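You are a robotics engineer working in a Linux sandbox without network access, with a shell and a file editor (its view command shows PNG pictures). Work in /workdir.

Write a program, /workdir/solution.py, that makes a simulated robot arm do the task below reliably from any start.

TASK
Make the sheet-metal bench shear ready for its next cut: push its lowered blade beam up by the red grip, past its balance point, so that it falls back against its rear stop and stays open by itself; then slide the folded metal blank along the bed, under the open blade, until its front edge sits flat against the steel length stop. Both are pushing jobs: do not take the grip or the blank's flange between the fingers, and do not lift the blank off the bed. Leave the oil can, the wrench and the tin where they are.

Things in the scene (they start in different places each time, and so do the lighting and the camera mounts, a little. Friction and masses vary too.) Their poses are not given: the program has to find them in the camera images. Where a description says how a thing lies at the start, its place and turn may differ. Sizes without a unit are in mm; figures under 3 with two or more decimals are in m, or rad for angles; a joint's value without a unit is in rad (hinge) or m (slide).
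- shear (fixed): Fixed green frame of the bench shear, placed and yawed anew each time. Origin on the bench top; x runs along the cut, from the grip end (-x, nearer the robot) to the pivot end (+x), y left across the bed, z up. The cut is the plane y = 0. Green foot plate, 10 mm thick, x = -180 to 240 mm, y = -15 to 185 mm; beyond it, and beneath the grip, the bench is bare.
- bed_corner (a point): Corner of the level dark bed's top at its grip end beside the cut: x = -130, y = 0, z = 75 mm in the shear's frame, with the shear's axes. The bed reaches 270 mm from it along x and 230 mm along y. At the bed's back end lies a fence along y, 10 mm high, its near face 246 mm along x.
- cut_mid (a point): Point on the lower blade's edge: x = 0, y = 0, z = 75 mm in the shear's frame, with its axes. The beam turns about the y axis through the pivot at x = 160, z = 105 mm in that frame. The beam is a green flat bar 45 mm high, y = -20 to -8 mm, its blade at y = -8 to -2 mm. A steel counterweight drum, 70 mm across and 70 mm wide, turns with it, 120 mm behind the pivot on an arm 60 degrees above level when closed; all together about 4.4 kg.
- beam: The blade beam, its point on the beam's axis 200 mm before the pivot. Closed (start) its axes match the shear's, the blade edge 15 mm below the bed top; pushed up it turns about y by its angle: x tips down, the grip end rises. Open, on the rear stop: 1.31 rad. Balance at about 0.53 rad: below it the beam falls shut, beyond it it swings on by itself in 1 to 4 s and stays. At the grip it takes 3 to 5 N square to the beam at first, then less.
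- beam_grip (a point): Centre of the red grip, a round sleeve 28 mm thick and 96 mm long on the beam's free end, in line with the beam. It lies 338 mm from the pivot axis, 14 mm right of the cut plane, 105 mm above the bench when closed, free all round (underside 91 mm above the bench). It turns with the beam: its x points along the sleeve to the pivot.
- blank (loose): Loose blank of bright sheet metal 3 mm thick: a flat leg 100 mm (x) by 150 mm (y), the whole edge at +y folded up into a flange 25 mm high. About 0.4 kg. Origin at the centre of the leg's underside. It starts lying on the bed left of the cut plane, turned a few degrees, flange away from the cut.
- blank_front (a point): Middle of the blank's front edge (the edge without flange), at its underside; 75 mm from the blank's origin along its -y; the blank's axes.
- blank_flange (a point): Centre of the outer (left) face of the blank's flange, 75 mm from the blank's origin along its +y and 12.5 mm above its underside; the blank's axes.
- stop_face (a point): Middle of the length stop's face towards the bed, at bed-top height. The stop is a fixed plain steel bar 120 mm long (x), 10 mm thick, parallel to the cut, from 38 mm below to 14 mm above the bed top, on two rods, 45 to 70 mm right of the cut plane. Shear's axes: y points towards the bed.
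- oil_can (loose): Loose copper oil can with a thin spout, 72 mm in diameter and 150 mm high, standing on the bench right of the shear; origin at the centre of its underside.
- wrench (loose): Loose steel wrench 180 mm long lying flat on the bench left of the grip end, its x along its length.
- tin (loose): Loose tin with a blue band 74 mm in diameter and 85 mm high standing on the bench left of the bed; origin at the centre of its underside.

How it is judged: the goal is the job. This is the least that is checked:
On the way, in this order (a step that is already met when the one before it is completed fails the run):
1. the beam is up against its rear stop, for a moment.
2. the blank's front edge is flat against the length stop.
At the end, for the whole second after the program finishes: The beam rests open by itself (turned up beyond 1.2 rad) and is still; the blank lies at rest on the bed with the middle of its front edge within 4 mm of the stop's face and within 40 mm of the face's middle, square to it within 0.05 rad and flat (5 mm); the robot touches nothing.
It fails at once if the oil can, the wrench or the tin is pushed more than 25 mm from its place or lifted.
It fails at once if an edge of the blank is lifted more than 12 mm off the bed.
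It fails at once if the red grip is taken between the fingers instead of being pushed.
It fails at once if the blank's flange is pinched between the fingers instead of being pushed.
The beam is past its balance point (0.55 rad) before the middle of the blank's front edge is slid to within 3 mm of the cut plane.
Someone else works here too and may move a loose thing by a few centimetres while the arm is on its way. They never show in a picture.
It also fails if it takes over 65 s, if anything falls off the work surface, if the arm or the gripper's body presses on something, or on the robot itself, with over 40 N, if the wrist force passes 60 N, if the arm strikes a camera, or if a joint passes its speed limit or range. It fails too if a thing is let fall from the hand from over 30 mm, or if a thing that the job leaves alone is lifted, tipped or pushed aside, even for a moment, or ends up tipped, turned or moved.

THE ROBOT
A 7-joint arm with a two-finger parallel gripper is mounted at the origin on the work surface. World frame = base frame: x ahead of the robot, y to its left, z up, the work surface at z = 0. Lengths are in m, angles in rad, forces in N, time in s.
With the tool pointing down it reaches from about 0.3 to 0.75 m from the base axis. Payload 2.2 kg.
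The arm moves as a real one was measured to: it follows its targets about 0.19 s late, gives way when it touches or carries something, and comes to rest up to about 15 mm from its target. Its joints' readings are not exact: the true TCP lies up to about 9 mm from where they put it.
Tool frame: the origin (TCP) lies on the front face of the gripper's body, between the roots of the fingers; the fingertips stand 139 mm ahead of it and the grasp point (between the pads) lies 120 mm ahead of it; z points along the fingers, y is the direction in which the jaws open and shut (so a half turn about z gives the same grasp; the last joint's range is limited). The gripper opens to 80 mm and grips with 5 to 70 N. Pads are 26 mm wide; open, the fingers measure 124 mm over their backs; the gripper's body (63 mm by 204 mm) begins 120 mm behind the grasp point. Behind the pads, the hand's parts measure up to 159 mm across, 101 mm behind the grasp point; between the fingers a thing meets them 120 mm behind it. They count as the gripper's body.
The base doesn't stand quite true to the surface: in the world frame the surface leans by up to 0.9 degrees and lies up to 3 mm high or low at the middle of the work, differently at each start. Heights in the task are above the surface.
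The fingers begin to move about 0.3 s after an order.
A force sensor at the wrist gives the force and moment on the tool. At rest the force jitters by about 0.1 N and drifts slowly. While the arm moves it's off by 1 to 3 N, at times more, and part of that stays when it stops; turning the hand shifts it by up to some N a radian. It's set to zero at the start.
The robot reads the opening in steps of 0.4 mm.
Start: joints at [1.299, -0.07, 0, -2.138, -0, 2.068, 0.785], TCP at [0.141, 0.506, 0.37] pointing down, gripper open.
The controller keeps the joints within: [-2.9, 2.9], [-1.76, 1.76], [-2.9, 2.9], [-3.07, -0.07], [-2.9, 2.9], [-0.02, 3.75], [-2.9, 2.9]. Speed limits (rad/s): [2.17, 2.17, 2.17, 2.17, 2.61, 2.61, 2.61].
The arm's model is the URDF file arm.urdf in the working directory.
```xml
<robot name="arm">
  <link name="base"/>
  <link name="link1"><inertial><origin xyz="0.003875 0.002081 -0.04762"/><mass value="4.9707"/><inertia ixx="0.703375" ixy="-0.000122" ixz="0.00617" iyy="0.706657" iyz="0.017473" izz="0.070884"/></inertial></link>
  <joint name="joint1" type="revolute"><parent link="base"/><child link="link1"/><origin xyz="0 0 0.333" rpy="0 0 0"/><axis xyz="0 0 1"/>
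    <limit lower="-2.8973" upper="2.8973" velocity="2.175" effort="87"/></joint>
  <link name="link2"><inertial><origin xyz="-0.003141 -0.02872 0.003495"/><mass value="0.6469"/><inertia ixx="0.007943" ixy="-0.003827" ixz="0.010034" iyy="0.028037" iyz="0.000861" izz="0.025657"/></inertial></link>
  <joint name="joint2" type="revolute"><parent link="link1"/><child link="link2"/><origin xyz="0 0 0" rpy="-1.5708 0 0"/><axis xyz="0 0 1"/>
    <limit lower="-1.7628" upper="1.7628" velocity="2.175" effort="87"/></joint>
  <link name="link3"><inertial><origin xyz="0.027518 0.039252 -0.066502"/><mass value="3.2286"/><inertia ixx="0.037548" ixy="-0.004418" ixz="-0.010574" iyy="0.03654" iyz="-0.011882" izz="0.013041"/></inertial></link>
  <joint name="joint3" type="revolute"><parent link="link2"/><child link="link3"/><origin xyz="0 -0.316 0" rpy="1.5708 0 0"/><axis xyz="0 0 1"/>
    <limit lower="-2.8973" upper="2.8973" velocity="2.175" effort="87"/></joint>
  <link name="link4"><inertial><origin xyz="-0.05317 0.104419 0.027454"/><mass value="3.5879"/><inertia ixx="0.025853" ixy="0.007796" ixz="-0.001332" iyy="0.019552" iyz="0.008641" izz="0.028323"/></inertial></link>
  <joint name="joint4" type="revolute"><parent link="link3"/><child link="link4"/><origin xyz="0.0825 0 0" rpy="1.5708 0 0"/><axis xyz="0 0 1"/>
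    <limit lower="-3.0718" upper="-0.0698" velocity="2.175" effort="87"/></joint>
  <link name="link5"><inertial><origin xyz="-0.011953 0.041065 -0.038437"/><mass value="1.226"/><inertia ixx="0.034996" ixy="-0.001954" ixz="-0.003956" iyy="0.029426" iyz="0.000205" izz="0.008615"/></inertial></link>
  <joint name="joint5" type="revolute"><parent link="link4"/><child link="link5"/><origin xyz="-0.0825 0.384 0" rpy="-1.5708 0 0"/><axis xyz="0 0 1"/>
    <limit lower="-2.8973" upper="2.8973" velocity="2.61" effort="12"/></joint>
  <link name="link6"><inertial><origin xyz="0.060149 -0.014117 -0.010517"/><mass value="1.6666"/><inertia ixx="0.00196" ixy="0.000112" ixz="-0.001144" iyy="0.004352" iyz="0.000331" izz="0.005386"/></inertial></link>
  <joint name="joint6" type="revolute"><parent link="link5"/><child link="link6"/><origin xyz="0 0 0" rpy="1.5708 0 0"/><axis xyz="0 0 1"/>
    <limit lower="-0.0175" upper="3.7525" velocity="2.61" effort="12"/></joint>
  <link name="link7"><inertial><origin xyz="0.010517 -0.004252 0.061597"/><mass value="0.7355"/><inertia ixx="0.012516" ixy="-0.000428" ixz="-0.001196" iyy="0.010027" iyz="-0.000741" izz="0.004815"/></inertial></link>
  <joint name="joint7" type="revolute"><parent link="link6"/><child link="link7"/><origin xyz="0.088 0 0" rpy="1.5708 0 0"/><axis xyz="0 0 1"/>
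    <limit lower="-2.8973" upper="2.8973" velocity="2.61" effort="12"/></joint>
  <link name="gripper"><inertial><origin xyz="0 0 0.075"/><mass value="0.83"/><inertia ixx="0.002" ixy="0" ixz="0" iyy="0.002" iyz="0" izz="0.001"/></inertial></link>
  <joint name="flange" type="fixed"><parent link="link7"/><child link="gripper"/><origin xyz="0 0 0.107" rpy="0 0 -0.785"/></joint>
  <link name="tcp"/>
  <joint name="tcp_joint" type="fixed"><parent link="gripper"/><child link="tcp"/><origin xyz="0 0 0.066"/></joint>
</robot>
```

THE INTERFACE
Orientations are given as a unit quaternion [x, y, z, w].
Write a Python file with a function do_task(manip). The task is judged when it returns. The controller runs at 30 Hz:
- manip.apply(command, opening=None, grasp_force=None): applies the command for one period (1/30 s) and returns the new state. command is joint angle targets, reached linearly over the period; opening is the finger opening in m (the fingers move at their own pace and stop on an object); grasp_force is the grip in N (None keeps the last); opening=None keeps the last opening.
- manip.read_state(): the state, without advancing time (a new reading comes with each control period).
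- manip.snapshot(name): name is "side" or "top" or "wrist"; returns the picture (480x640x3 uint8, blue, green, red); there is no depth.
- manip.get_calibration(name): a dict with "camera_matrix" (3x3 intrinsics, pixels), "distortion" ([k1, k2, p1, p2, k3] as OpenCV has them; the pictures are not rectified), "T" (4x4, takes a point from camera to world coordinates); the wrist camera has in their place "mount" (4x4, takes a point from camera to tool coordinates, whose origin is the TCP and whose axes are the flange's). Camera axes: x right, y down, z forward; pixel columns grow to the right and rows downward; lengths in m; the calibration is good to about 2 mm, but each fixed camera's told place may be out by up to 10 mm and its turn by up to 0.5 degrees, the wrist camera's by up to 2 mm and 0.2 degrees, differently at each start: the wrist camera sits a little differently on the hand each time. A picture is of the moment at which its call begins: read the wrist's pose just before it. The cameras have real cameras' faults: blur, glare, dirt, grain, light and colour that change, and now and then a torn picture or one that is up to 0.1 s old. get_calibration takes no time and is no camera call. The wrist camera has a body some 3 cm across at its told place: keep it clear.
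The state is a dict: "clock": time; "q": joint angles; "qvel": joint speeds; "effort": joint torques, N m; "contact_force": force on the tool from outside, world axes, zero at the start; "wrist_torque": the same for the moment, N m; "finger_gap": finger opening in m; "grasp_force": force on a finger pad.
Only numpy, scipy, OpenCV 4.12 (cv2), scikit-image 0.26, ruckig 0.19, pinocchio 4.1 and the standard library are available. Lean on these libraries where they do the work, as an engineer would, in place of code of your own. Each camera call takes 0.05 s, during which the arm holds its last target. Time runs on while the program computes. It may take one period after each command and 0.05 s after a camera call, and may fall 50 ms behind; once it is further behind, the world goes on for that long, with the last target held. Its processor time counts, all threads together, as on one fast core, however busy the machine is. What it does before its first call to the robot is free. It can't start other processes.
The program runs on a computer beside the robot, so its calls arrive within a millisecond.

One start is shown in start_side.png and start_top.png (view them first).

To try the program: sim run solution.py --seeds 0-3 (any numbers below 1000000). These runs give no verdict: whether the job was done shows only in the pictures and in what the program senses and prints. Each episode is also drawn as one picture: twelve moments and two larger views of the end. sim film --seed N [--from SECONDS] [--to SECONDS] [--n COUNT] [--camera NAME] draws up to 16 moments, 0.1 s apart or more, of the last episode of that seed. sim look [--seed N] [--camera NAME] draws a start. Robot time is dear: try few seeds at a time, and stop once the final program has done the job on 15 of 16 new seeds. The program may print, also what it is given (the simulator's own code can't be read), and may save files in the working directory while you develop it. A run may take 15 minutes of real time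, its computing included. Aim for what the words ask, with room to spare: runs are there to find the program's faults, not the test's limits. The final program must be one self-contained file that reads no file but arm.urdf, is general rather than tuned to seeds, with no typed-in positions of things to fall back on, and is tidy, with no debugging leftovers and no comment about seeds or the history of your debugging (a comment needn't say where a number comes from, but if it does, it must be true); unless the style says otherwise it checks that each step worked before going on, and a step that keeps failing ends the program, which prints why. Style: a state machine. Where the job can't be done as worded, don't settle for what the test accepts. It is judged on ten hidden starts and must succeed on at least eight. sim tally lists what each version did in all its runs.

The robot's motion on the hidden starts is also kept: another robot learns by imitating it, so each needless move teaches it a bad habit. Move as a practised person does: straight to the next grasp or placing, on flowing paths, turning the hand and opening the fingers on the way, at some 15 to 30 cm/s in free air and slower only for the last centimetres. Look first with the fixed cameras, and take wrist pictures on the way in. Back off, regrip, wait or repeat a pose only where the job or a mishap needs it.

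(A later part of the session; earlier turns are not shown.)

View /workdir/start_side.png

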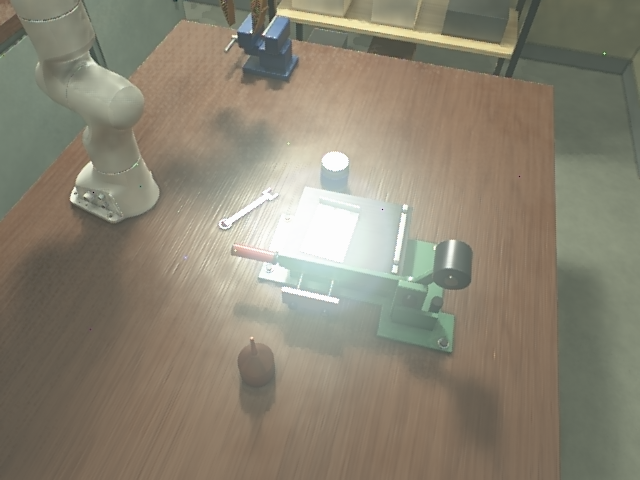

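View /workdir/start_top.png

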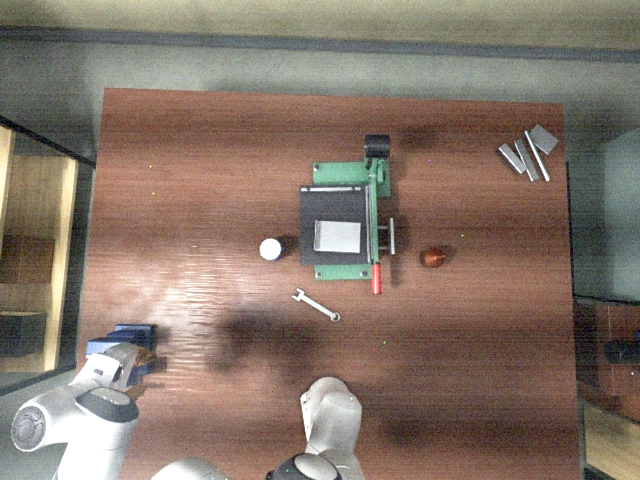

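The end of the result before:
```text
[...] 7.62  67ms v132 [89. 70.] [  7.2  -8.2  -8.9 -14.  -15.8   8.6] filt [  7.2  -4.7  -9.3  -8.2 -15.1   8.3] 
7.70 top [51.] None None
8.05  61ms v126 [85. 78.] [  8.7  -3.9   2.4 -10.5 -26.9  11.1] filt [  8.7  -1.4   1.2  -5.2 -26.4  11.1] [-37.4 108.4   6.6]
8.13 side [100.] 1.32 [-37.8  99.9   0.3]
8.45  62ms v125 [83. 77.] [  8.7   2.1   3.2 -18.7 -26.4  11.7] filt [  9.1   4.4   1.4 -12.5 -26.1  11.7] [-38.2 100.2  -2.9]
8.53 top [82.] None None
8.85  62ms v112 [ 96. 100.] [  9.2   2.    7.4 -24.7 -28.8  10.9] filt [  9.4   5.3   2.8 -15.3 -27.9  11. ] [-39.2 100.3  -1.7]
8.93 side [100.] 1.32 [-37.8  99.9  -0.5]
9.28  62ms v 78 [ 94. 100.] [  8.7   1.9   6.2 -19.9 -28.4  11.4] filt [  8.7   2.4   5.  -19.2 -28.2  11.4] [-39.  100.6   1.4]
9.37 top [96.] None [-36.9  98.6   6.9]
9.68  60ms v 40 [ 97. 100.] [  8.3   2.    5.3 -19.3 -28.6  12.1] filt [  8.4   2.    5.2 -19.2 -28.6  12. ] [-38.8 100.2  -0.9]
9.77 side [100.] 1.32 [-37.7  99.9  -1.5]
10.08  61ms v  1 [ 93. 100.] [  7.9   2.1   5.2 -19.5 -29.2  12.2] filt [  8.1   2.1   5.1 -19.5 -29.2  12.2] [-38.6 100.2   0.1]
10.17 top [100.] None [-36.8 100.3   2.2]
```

```bash
cd /workdir; cat > dbg.py <<'E'

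DBG=[]
def _wrap():
    np.set_printoptions(precision=1,suppress=True,linewidth=200)
    for n in('reach_grip','lift_beam','reach_blank','hover','check_beam','push_blank','check_result','back_off'):
        def mk(n,f):
            def g(s):
                print('%.2f'%s.arm.clock,n,'hand',s.actual_hand()*1000,'F',s.arm.force,'blank',s.scene.blank*1000,'stop',s.scene.stop*1000,s.scene.beam);return f(s)
            return g
        if hasattr(Job,n): setattr(Job,n,mk(n,getattr(Job,n)))
    st=Job.step
    def step(s,h,pushing=False):
        st(s,h,pushing);DBG.append((s.arm.clock,h.copy(),s.actual_hand(),s.scene.shear.rotation.T@s.arm.state['contact_force'],s.scene.blank.copy()))
    Job.step=step
_wrap()
E
cat > tr.py <<'E'
import pickle,sys,numpy as np
np.set_printoptions(precision=1,suppress=True,linewidth=200)
L=pickle.load(open(sys.argv[1],'rb'));D=L['dbg'];t=np.array([d[0] for d in D]);H=np.array([d[1] for d in D])
for i in range(1,len(D),int(sys.argv[2])):
    c,h,a,F,b=D[i]
    if len(sys.argv)>3 and c<float(sys.argv[3]): continue
    hl=np.array([np.interp(c-.19,t,H[:,j]) for j in range(5)]);j=max(i-3,0)
    print('%.2f'%c,a*1000,'err',(a-hl)*1000,'v %3d'%(np.linalg.norm(a[:3]-D[j][2][:3])/(c-t[j])*1000),'F',F,b*1000)
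E
cat solution.py dbg.py logger.py > dev.py; sim run dev.py --seeds 0-2
```

```text
seed 0: ran (13.23 s)
  peaks (forces smoothed over 0.04 s; joint_speed as a share of its limit): {'wrist_N': 7.87, 'joint_speed': 0.41}
  printed:
    0.10 reach_grip hand [-599.5  371.9  228.9  -73.3    2.5] F [0. 0. 0.] blank [-42.6 117.9 -76.3] stop [-37. -50.] None
    3.25 lift_beam hand [-199.4  -11.    54.5    4.5  870.7] F [-0.8 -1.9 -1.6] blank [-42.6 117.9 -76.3] stop [-37. -50.] None
    5.22 reach_blank hand [-109.9  -37.9  303.1   -3.4  869.1] F [-1.  -2.5 -1.8] blank [-42.6 117.9 -76.3] stop [-37. -50.] None
    7.50 check_beam hand [-37.9 224.6  97.  -74.8  90.4] F [-0.4  0.7 -0.1] blank [-43.8 117.8 -75.2] stop [-37. -50.] 1.34
    7.50 push_blank hand [-37.9 224.6  97.  -74.8  90.4] F [-0.4  0.7 -0.1] blank [-43.8 117.8 -75.2] stop [-37. -50.] 1.34
    10.73 back_off hand [-37.9 112.7  86.5   3.7  87. ] F [0.7 7.2 0.2] blank [-43.8 117.8 -75.2] stop [-37. -50.] 1.34
    11.77 check_result hand [-36.6 157.  151.8   3.2  99.6] F [-0.1 -0.5  0.5] blank [-43.8 117.8 -75.2] stop [-37. -50.] 1.34
    Blank seen 3.7 mm from the stop, -5 mm off its middle, turned -0.006 rad; beam at 1.34 rad.
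    The beam is open and the blank lies against the stop.
    logs/22986.pkl
seed 1: ran (12.5 s)
  peaks (forces smoothed over 0.04 s; joint_speed as a share of its limit): {'wrist_N': 7.73, 'joint_speed': 0.29}
  printed:
    0.10 reach_grip hand [-359.1  450.2  229.7 -493.4   -0.2] F [0. 0. 0.] blank [-42.8  98.2   8.1] stop [-37. -62.] None
    2.85 lift_beam hand [-197.9  -11.1   53.8    3.9  867.9] F [0.2 1.3 0.8] blank [-42.8  98.2   8.1] stop [-37. -62.] None
    4.82 reach_blank hand [-110.9  -35.2  304.5    0.5  876.2] F [0.4 1.3 0.8] blank [-42.8  98.2   8.1] stop [-37. -62.] None
    7.03 check_beam hand [-46.5 206.7  96.9  12.5  91.4] F [0.2 1.1 0.2] blank [-44.2  97.9   6.2] stop [-37. -62.] 1.36
    7.03 push_blank hand [-46.5 206.7  96.9  12.5  91.4] F [0.2 1.1 0.2] blank [-44.2  97.9   6.2] stop [-37. -62.] 1.36
    10.00 back_off hand [-38.  100.   85.9   3.6  92.8] F [-2.   7.3 -0.6] blank [-44.2  97.9   6.2] stop [-37. -62.] 1.36
    11.03 check_result hand [-34.  141.4 153.4   7.8 112. ] F [0.2 0.6 1.3] blank [-44.2  97.9   6.2] stop [-37. -62.] 1.36
    Blank seen 2.5 mm from the stop, -4 mm off its middle, turned -0.002 rad; beam at 1.36 rad.
    The beam is open and the blank lies against the stop.
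    logs/15678.pkl
seed 2: ran (13.1 s)
  peaks (forces smoothed over 0.04 s; joint_speed as a share of its limit): {'wrist_N': 6.62, 'joint_speed': 0.28}
  printed:
    0.10 reach_grip hand [-537.3  616.2  230.3 -117.7    5.8] F [0. 0. 0.] blank [-51.6 112.1 -55.4] stop [-41. -54.] None
    3.68 lift_beam hand [-196.4  -10.4   52.8    0.5  870.6] F [-0.4 -1.6  0.1] blank [-51.6 112.1 -55.4] stop [-41. -54.] None
    5.65 reach_blank hand [-111.6  -34.5  305.2    1.3  878.9] F [-0.8  0.8  0.7] blank [-51.6 112.1 -55.4] stop [-41. -54.] None
    7.90 check_beam hand [-45.6 216.   97.8 -58.4  95.1] F [-0.9 -1.   0.1] blank [-50.9 110.1 -63.5] stop [-41. -54.] 1.32
    7.90 push_blank hand [-45.6 216.   97.8 -58.4  95.1] F [-0.9 -1.   0.1] blank [-50.9 110.1 -63.5] stop [-41. -54.] 1.32
    10.60 back_off hand [-41.3 109.4  85.9   5.3  99.2] F [ 0.2  5.7 -0.6] blank [-50.9 110.1 -63.5] stop [-41. -54.] 1.32
    11.63 check_result hand [-38.8 150.  153.2   9.6 113. ] F [ 0.2  0.2 -0. ] blank [-50.9 110.1 -63.5] stop [-41. -54.] 1.32
    Blank seen -8.4 mm from the stop, -4 mm off its middle, turned -0.003 rad; beam at 1.32 rad.
    The beam is open and the blank lies against the stop.
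    logs/11844.pkl
seed 0 drawn, picture: /workdir/pics/film_17_0.png
seed 1 drawn, picture: /workdir/pics/film_17_1.png
seed 2 drawn, picture: /workdir/pics/film_17_2.png
3 run
```

View /workdir/pics/film_17_0.png

```bash
cd /workdir; python tr.py logs/22986.pkl 4; python wt.py 4 logs/22986.pkl logs/15678.pkl logs/11844.pkl
```

View /workdir/z.png

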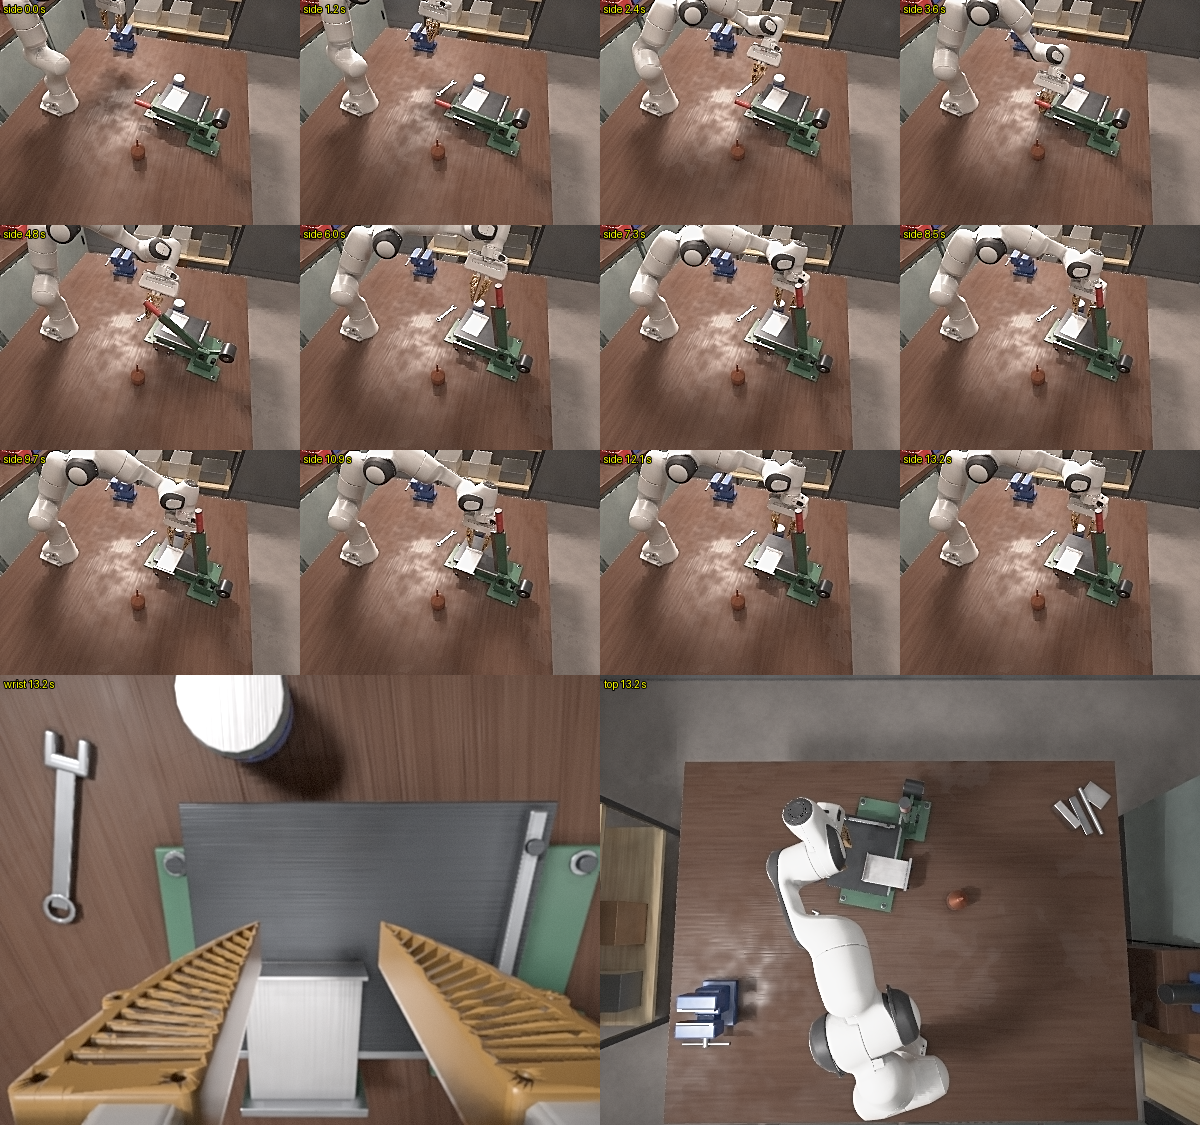

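```text
0.17 [-599.5  371.9  228.9  -73.3    2.5] err [-0.3  0.1 -0.  -0.1 -0.6] v   0 F [0. 0. 0.] [-42.6 117.9 -76.3]
0.30 [-599.4  371.6  228.4  -73.5    3.4] err [-0.2 -0.2 -0.5 -0.2  0.3] v   5 F [-0.4 -0.2  0.1] [-42.6 117.9 -76.3]
0.43 [-596.1  369.4  227.   -78.5   10.8] err [-1.8 -0.6 -2.1 -6.1 -2.9] v  39 F [-1.  -0.1  0.5] [-42.6 117.9 -76.3]
0.57 [-583.9  360.7  225.6  -79.9   41.1] err [ -3.8  -4.1  -4.1 -10.1  -3. ] v 123 F [-1.3  1.2 -2.2] [-42.6 117.9 -76.3]
0.70 [-560.6  349.7  227.5  -76.6   89.9] err [ -3.7  -6.5  -3.1 -11.1  -3.8] v 204 F [-2.3 -0.4 -0.3] [-42.6 117.9 -76.3]
0.83 [-527.4  337.9  231.3  -70.3  152.4] err [ -2.2  -6.5  -0.4 -10.4  -9.3] v 272 F [-2.2 -1.4 -0. ] [-42.6 117.9 -76.3]
0.97 [-491.   326.4  234.1  -63.   221.1] err [  0.1  -4.9   1.5  -9.3 -13.9] v 287 F [-1.5 -1.4 -1.6] [-42.6 117.9 -76.3]
1.10 [-455.8  314.9  234.7  -54.2  294.1] err [  1.2  -2.9   1.6  -6.7 -13.9] v 275 F [ 0.1 -0.  -0.9] [-42.6 117.9 -76.3]
1.23 [-422.3  302.8  233.5  -44.3  369.6] err [  0.9  -0.8   0.5  -3.  -10.7] v 266 F [-0.2  0.7 -0.9] [-42.6 117.9 -76.3]
1.42 [-394.9  292.9  246.4  -31.6  469. ] err [-17.5  10.1  14.8   1.4  -9.8] v 244 F [-2.1  0.3 -2.1] [-42.6 117.9 -76.3]
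1.55 [-357.1  275.1  240.   -20.2  543.2] err [-12.3   8.8  11.    6.9  -5.6] v 325 F [-1.1  1.3 -0.2] [-42.6 117.9 -76.3]
1.68 [-318.   253.9  229.8  -15.2  615. ] err [-5.   5.6  4.9  6.2 -1.8] v 341 F [-0.4 -0.5 -1.6] [-42.6 117.9 -76.3]
1.87 [-271.2  226.   210.1  -11.6  698.6] err [ 0.7  5.5 -5.6  2.3 -6.6] v 312 F [ 2.2 -1.3 -1.7] [-42.6 117.9 -76.3]
2.00 [-244.4  204.   199.3   -7.3  754.6] err [ 0.7  6.7 -6.1  1.8 -7.9] v 276 F [ 0.2 -0.3 -0.8] [-42.6 117.9 -76.3]
2.13 [-221.2  177.4  187.6   -6.1  812. ] err [ 1.1  5.5 -3.9 -1.2  0.7] v 278 F [-0.6 -0.1 -0.5] [-42.6 117.9 -76.3]
2.32 [-198.4  142.9  159.3  -21.4  872.2] err [  2.9   9.7  -6.6 -20.3  15.5] v 276 F [-0.6  1.1  0.6] [-42.6 117.9 -76.3]
2.45 [-189.2  116.6  138.8  -19.2  889.1] err [  5.6  12.   -4.8 -19.3  18.7] v 257 F [-0.1  0.8 -1.7] [-42.6 117.9 -76.3]
2.58 [-184.7   88.   115.2   -8.1  897. ] err [ 9.   9.  -6.9 -8.3 24.3] v 280 F [-0.4 -1.1 -1.8] [-42.6 117.9 -76.3]
2.72 [-185.9   60.9   96.6   -3.5  897.1] err [ 8.6  2.9 -7.5 -3.6 26.1] v 240 F [ 0.3  0.6 -3.8] [-42.6 117.9 -76.3]
2.85 [-190.    39.    84.1   -0.5  890.4] err [ 5.2 -0.9 -5.  -0.5 20.8] v 184 F [ 0.4 -2.  -1.1] [-42.6 117.9 -76.3]
2.98 [-194.2   20.7   74.3    3.   881.3] err [ 1.2 -1.4 -0.8  3.1 12.3] v 156 F [-0.2 -1.8 -1. ] [-42.6 117.9 -76.3]
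3.12 [-197.2    3.4   64.1    5.4  874.3] err [-1.9 -0.9  2.9  5.4  5. ] v 152 F [ 0.  -0.7 -2.1] [-42.6 117.9 -76.3]
3.25 [-199.4  -11.    54.5    4.5  870.7] err [-4.3 -1.3  4.   4.5  0.9] v 125 F [-0.2 -1.8 -1.5] [-42.6 117.9 -76.3]
3.38 [-200.5  -18.2   48.8    2.3  868.9] err [-5.5 -2.4  3.   2.3 -1.1] v  60 F [-0.5 -1.6 -2.5] [-42.6 117.9 -76.3]
3.52 [-199.9  -19.3   48.6    2.9  867.7] err [-4.9 -2.2  1.7  2.9 -2.3] v   8 F [-0.5 -0.4 -2.4] [-42.6 117.9 -76.3]
3.65 [-197.4  -19.5   52.6    4.3  863. ] err [-2.3  2.2 -1.6  4.3 -7. ] v  39 F [-0.8 -0.8 -2.5] [-42.6 117.9 -76.3]
3.78 [-194.4  -21.2   59.1    2.   855.9] err [  0.6   4.8  -3.4   2.  -14.1] v  56 F [-0.2 -1.7 -2.8] [-42.6 117.9 -76.3]
3.92 [-194.2  -20.5   63.8    0.3  845.7] err [  0.5   8.3  -8.3   0.3 -24.3] v  35 F [-1.   1.1 -7.1] [-42.6 117.9 -76.3]
4.05 [-194.2  -20.7   72.8    2.3  845.2] err [ -0.3   8.8 -12.9   2.3 -24.8] v  74 F [-1.4  1.9 -7.1] [-42.6 117.9 -76.3]
4.18 [-193.5  -21.5   90.8    7.   851.8] err [ -1.4   6.5 -13.2   7.  -18.2] v 145 F [-1.1  0.7 -7.4] [-42.6 117.9 -76.3]
4.32 [-190.3  -22.4  118.6   10.4  861.9] err [-2.   3.7 -9.1 10.4 -8.1] v 217 F [-2.5  2.4 -6.3] [-42.6 117.9 -76.3]
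4.45 [-183.6  -23.3  150.4   11.9  866.4] err [-1.4  2.9 -2.7 11.9 -3.6] v 246 F [-1.8  4.2 -6.1] [-42.6 117.9 -76.3]
4.58 [-173.9  -23.9  181.6   12.4  864.5] err [-0.3  3.2  1.7 12.4 -5.5] v 244 F [-1.   3.4 -4.5] [-42.6 117.9 -76.3]
4.72 [-162.   -24.7  210.8   10.6  860.5] err [ 0.5  2.9  3.7 10.6 -9.5] v 234 F [-0.9  2.3 -3.2] [-42.6 117.9 -76.3]
4.85 [-149.6  -27.1  237.9    4.7  859.7] err [ -0.4   0.3   4.6   4.7 -10.3] v 222 F [-0.1  1.1 -3.6] [-42.6 117.9 -76.3]
4.98 [-136.5  -32.1  265.1    0.4  863.5] err [-2.9 -4.9  7.   0.4 -6.5] v 231 F [ 0.9 -0.2 -0.9] [-42.6 117.9 -76.3]
5.12 [-121.6  -37.   289.6   -2.9  868.3] err [-4.6 -9.9  9.8 -2.9 -1.7] v 214 F [-1.6 -1.4 -1.8] [-42.6 117.9 -76.3]
5.25 [-106.1  -37.7  306.7   -3.3  869.4] err [ -4.5 -10.6   9.1  -3.3  -0.6] v 168 F [ 0.2 -3.  -0.6] [-42.6 117.9 -76.3]
5.38 [-91.8 -34.9 317.2  -2.5 870.5] err [-3.4 -7.7  5.2 -2.5  0.5] v 130 F [-0.9 -1.  -1.9] [-42.6 117.9 -76.3]
5.52 [-75.4 -25.1 326.1   0.8 860. ] err [-0.8 -3.9  1.5  2.4  6.1] v 166 F [-0.7 -3.4  0.5] [-42.6 117.9 -76.3]
5.70 [-61.2  13.1 320.3  -4.8 773.2] err [ 2.  -6.   1.9  8.  30.2] v 237 F [ 0.5 -0.2 -0.1] [-42.  117.3 -59.1]
5.83 [-61.4  45.9 305.5  -9.8 691.6] err [ 0.7 -5.9  2.5 12.4 40.6] v 282 F [ 1.  -1.7 -1.4] [-42.  117.3 -59.1]
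6.02 [-60.5  89.1 279.7 -21.1 571. ] err [ 1.5 -5.7  1.1  6.7 46.3] v 257 F [-0.6 -0.4  0.3] [-42.  117.3 -59.1]
6.20 [-53.8 130.4 244.2 -36.1 431.3] err [ 4.3 -4.6 -8.8  0.9 33.2] v 299 F [-0.4  0.9 -0.5] [-44.9 119.4 -74.6]
6.33 [-46.3 155.8 228.4 -44.4 338.6] err [ 6.1 -4.  -6.2  0.1 24.5] v 243 F [-1.5 -1.3  1.2] [-44.9 119.4 -74.6]
6.52 [-37.6 183.5 206.5 -58.3 234.4] err [ 6.7 -4.1 -1.7  0.3 16.5] v 175 F [-1.8 -2.1 -0.6] [-44.9 119.4 -74.6]
6.70 [-33.4 195.3 182.  -67.6 153.3] err [  5.  -11.4   1.4   1.   -0.7] v 144 F [2.2 0.5 0.3] [-44.9 119.4 -74.6]
6.83 [-33.6 205.6 162.6 -72.3 124.6] err [  3.2 -10.3   1.7  -0.3  -2.2] v 167 F [ 0.9 -0.7  0.5] [-44.9 119.4 -74.6]
7.02 [-34.4 216.9 136.8 -74.9  96.4] err [  2.4  -6.6  -0.9  -1.1 -10.9] v 136 F [-0.2 -0.2  0.2] [-43.8 117.8 -75.2]
7.20 [-37.2 224.  118.6 -74.6  89.6] err [ -0.3  -1.7  -1.7  -0.5 -10.7] v 104 F [-0.6  0.3 -0.6] [-43.8 117.8 -75.2]
7.33 [-38.3 226.2 109.1 -74.1  88. ] err [ -1.6   1.1  -0.5   0.4 -10.9] v  72 F [ 0.2 -0.1 -0.2] [-43.8 117.8 -75.2]
7.47 [-38.  225.1  99.4 -74.5  89.6] err [-1.6  1.6  0.4  0.3 -9.5] v  74 F [-0.7  0.7 -0.3] [-43.8 117.8 -75.2]
7.60 [-37.4 222.8  91.1 -75.7  93.5] err [-1.2  0.9  0.8 -0.7 -6.4] v  61 F [-0.1  0.3 -1.2] [-43.8 117.8 -75.2]
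7.73 [-36.6 220.6  87.7 -77.5  96.7] err [-0.4 -0.3 -1.3 -2.3 -3.3] v  27 F [-0.4  0.9 -0.3] [-43.8 117.8 -75.2]
7.87 [-34.5 217.3  86.  -81.5  98.4] err [ 2.2  2.3 -3.  -5.7 -1.6] v  34 F [0.2 0.4 0.3] [-43.8 117.8 -75.2]
8.00 [-32.8 212.1  84.1 -86.8 101.4] err [  4.3   3.8  -4.9 -11.1   1.4] v  44 F [-0.5 -0.2 -0.4] [-43.8 117.8 -75.2]
8.13 [-32.8 206.2  83.9 -89.8 104.9] err [  4.6   4.7  -5.1 -16.    4.9] v  44 F [-0.2 -0.  -0.5] [-43.8 117.8 -75.2]
8.27 [-33.6 201.   85.2 -83.9 103.4] err [  3.9   7.1  -3.5 -14.4   3.4] v  38 F [ 0.2  1.1 -0.6] [-43.8 117.8 -75.2]
8.40 [-35.1 194.   86.7 -73.5 101.6] err [  2.4   8.8  -1.8 -11.1   1.6] v  56 F [-0.2  1.   0.1] [-43.8 117.8 -75.2]
8.53 [-35.9 184.3  87.6 -60.  100.9] err [ 1.4  8.8 -0.5 -7.9  0.9] v  76 F [-0.4  1.8 -1.2] [-43.8 117.8 -75.2]
8.67 [-36.2 172.7  87.7 -44.8 100.7] err [ 0.9  8.3  0.2 -5.9  0.7] v  87 F [-0.1  0.2 -1.4] [-43.8 117.8 -75.2]
8.80 [-36.4 161.2  87.4 -30.8 100.5] err [ 0.6  7.7  0.4 -5.   0.5] v  85 F [ 0.3  1.1 -0.9] [-43.8 117.8 -75.2]
8.93 [-36.8 151.6  87.2 -19.5 100. ] err [ 0.1  7.2  0.6 -3.6 -0. ] v  69 F [-1.5  0.4 -0. ] [-43.8 117.8 -75.2]
9.07 [-37.5 144.4  87.  -10.8  99.4] err [-0.5  7.3  0.7 -1.8 -0.6] v  52 F [-0.8  0.1 -0.2] [-43.8 117.8 -75.2]
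9.20 [-38.2 138.9  86.9  -4.7  98.9] err [-1.2  7.7  0.8 -0.1 -1.1] v  40 F [ 0.   0.3 -0.5] [-43.8 117.8 -75.2]
9.33 [-38.6 134.4  86.8  -1.   98.7] err [-1.6  8.1  0.8  0.8 -1.3] v  33 F [ 0.1  1.  -0.4] [-43.8 117.8 -75.2]
9.47 [-38.7 130.5  86.7   0.8  98.6] err [-1.7  8.2  0.7  1.2 -1.4] v  28 F [-0.2  0.6 -0.1] [-43.8 117.8 -75.2]
9.60 [-38.6 127.2  86.6   1.5  98.6] err [-1.6  8.3  0.6  1.1 -1.4] v  24 F [0.3 0.7 0.7] [-43.8 117.8 -75.2]
9.73 [-38.4 124.   86.5   1.4  98.6] err [-1.4  8.4  0.6  0.8 -1.4] v  23 F [-0.2  0.8 -0.1] [-43.8 117.8 -75.2]
9.87 [-38.  120.7  86.5   1.   98.6] err [-1.   8.5  0.5  0.4 -1.4] v  24 F [-0.5  1.   0.1] [-43.8 117.8 -75.2]
10.00 [-37.6 117.5  86.4   0.4  98.6] err [-0.6  8.6  0.4  0.1 -1.4] v  24 F [-0.5  1.4 -0.1] [-43.8 117.8 -75.2]
10.13 [-37.3 114.2  86.3  -0.2  98.5] err [-0.3  8.6  0.3 -0.2 -1.5] v  24 F [-0.   1.6 -0.5] [-43.8 117.8 -75.2]
10.27 [-37.4 113.5  86.4   0.4  95.5] err [-0.4 11.3  0.4  0.5 -4.5] v   2 F [-0.7  3.  -0.3] [-43.8 117.8 -75.2]
10.40 [-37.6 113.2  86.4   1.8  93.8] err [-0.6 14.3  0.4  2.1 -6.2] v   2 F [-0.9  4.4  0.1] [-43.8 117.8 -75.2]
10.53 [-37.8 113.   86.4   3.   91.1] err [-0.8 17.4  0.4  3.3 -8.9] v   2 F [-0.7  5.6  0.2] [-43.8 117.8 -75.2]
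10.67 [-37.9 112.8  86.4   3.5  88.2] err [ -0.9  20.6   0.4   3.8 -11.8] v   1 F [-0.6  6.8  0.4] [-43.8 117.8 -75.2]
10.80 [-38.  112.6  86.5   3.8  86. ] err [ -1.   23.7   0.5   4.  -14. ] v   1 F [-1.1  8.   0.1] [-43.8 117.8 -75.2]
10.93 [-38.7 114.8  86.6   6.7  84.9] err [ -1.7  20.8   0.6   6.8 -15.1] v  18 F [-0.1  0.1 -0.6] [-43.8 117.8 -75.2]
11.07 [-38.7 115.9  87.2   8.3  84.6] err [ -1.7  -2.3  -0.3   8.4 -15.4] v  11 F [ 0.1 -0.3 -1.1] [-43.8 117.8 -75.2]
11.20 [-39.2 121.4  92.5   8.6  86.7] err [ -2.2 -10.4   0.1   8.7 -13.3] v  65 F [-1.5  0.  -1.6] [-43.8 117.8 -75.2]
11.33 [-40.1 133.1 103.9   7.9  90.4] err [ -3.1 -10.8   1.3   8.   -9.6] v 129 F [-1.3 -0.5 -1. ] [-43.8 117.8 -75.2]
11.47 [-40.4 145.1 119.    7.3  94. ] err [-3.4 -5.9  2.1  7.4 -6. ] v 144 F [-0.4 -0.1 -2. ] [-43.8 117.8 -75.2]
11.60 [-39.4 153.1 134.6   5.8  97. ] err [-2.4 -1.6  2.2  5.9 -3. ] v 129 F [-0.9  0.3 -0.1] [-43.8 117.8 -75.2]
11.73 [-37.2 156.6 148.8   3.7  99.3] err [-0.2 -0.   0.6  3.8 -0.7] v 108 F [ 1.  -0.5  0.5] [-43.8 117.8 -75.2]
[654.6  21.6   0.5] [-37. -50.] [-42.6 117.9 -76.3]
1.23  26ms v247 [67.] [ 25.1 -11.3 -11.6 -13.7 -10.2   0.3] filt [ 17.1  -6.7 -13.6   3.  -10.4  -2.1] 
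1.75  25ms v315 [71.] [ 21.4 -14.9 -10.1 -12.5  -8.3  -2.1] filt [ 16.3 -10.   -9.5  -2.2  -8.8  -2.3] 
2.23  26ms v268 [77.] [13.3 -8.5  0.3  4.4 -4.   6. ] filt [ 15.7 -13.   -2.1  -1.   -3.9   5.1] 
5.58 side [85.] 1.34 [-42.  117.3 -59.1]
5.83  50ms v199 [82. 35.] [ 11.9 -10.7  -1.3   2.6  -1.    5.5] filt [ 12.3 -12.2  -1.    0.1  -1.8   5.9] 
6.08  51ms v185 [93. 96.] [ 13.1  -8.    7.    7.6 -14.1  10.5] filt [ 12.9  -9.    7.1   5.8 -13.7  10.6] [-44.9 119.6 -75.8]
6.33 side [82.] 1.34 [-42.  117.6 -66.9]
6.58  43ms v149 [79. 68.] [ 12.2  -2.3   8.6  -8.2 -10.1  10.2] filt [ 12.9   0.4   5.8  -0.9 -11.2   9.4] 
6.83  45ms v156 [85. 77.] [ 11.1  -2.1   9.5 -11.5  -9.7   9. ] filt [ 11.3  -0.6   6.8  -8.  -10.    8.8] [-43.9 117.8 -75.5]
7.08 side [82.] 1.34 [-42.  116.7 -73.5]
11.77  47ms v 88 [79. 74.] [ 10.4  -3.2   6.4  -9.2 -12.7  12.2] filt [ 10.6  -2.9   7.2  -9.2 -12.6  11.6] [-41.4  28.6  -6.1]
11.85 side [65.] 1.34 None
[588.8 143.9  -1.2] [-37. -62.] [-42.8  98.2   8.1]
0.83  32ms v219 [88.] [ 16.1  -9.1  -2.  -30.6   3.8  11.8] filt [ 7.6 -1.9 -5.5 -6.5 -4.6 -3.6] 
1.35  25ms v229 [80.] [ 17.4 -14.9  -7.8 -33.5   5.5   2.2] filt [ 12.   -7.1  -7.4 -11.5   1.5  -9.6] 
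1.83  27ms v292 [69.] [ 15.2 -17.5  -7.2 -20.4   5.5   1. ] filt [ 13.7 -11.1  -4.3 -13.    4.5  -2.4] 
5.12 side [100.] 1.26 [-42.2  95.8  13.3]
5.37  53ms v195 [88. 40.] [ 13.3 -15.7  -4.6 -18.6   3.9   4.2] filt [ 13.1 -12.5  -4.9 -13.2   4.7   3.7] 
5.62  50ms v170 [89. 78.] [ 14.1 -13.9   3.1 -14.7  -6.4  12.3] filt [ 14.1 -12.2   2.6 -11.5  -6.2  12. ] [-44.4 107.7   8.3]
5.87 side [100.] 1.32 [-42.2  95.9  11.1]
6.12  45ms v156 [83. 72.] [ 13.   -9.5   5.1 -20.6  -4.3  13.8] filt [ 13.6  -6.8   2.4 -13.5  -5.2  14.2] [-44.6  98.    5.1]
6.37  51ms v155 [ 93. 100.] [ 12.3  -9.6   6.1 -23.8  -3.6  12.6] filt [ 12.5  -7.9   3.1 -20.1  -4.2  13.3] [-44.2  98.    6.4]
6.62 side [100.] 1.36 [-42.5  95.4   8.3]
11.03  54ms v107 [82. 73.] [ 11.1 -11.2   2.7 -20.1  -6.8  16.8] filt [ 11.2 -10.9   3.4 -20.2  -6.6  16.2] [-40.9  15.5  -2. ]
11.12 side [100.] 1.36 [-38.8  10.9   7.7]
[ 577.5 -186.3   -0.6] [-41. -54.] [-51.6 112.1 -55.4]
1.70  25ms v237 [85.] [ 11.2 -11.4  -7.5 -39.2  -8.2  -7.9] filt [  2.9   0.8 -11.3 -18.9  -8.9 -10.2] 
2.18  30ms v275 [83.] [ 10.1 -13.5  -8.7 -45.2  -3.1  -9.7] filt [  5.1  -1.5  -7.3 -27.8  -4.5  -9.7] 
2.70  30ms v285 [70.] [  4.4  -8.3  -5.2 -42.7  -2.1  -3.4] filt [  3.8  -5.2  -3.6 -40.9  -2.7  -4.2] 
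6.02 side [97.] 1.32 [-53.1 110.1 -55.1]
6.27  54ms v189 [86. 56.] [  3.1   3.9  -6.1 -25.6  -2.4  -1.5] filt [  3.7  -3.9  -4.7 -39.   -4.2   0.1] 
6.52  63ms v171 [87. 50.] [  2.1  -1.5  -8.4 -28.9  -8.1   5.7] filt [  1.7  -5.5  -7.2 -37.1  -7.2   6. ] 
6.77 side [95.] 1.32 [-53.  109.8 -58.3]
7.02  58ms v163 [ 85. 100.] [  2.1  -7.3   1.1 -40.8 -13.4   6. ] filt [  2.6  -4.4  -3.3 -32.1 -13.9   6.1] [-52.1 110.8 -59.9]
7.27  56ms v141 [83. 97.] [  0.8  -7.2   0.  -36.4 -14.    3.5] filt [  1.2  -6.2  -2.1 -33.8 -14.4   4. ] [-51.  110.2 -63.1]
7.52 side [95.] 1.32 [-52.7 109.9 -57.1]
11.63  61ms v107 [71. 92.] [ -0.4  -8.2  -1.6 -31.1 -17.9   7.1] filt [ -0.3  -8.1  -1.6 -31.3 -17.7   6.7] [-44.4  12.5  -2.4]
11.72 side [77.] 1.32 None
```

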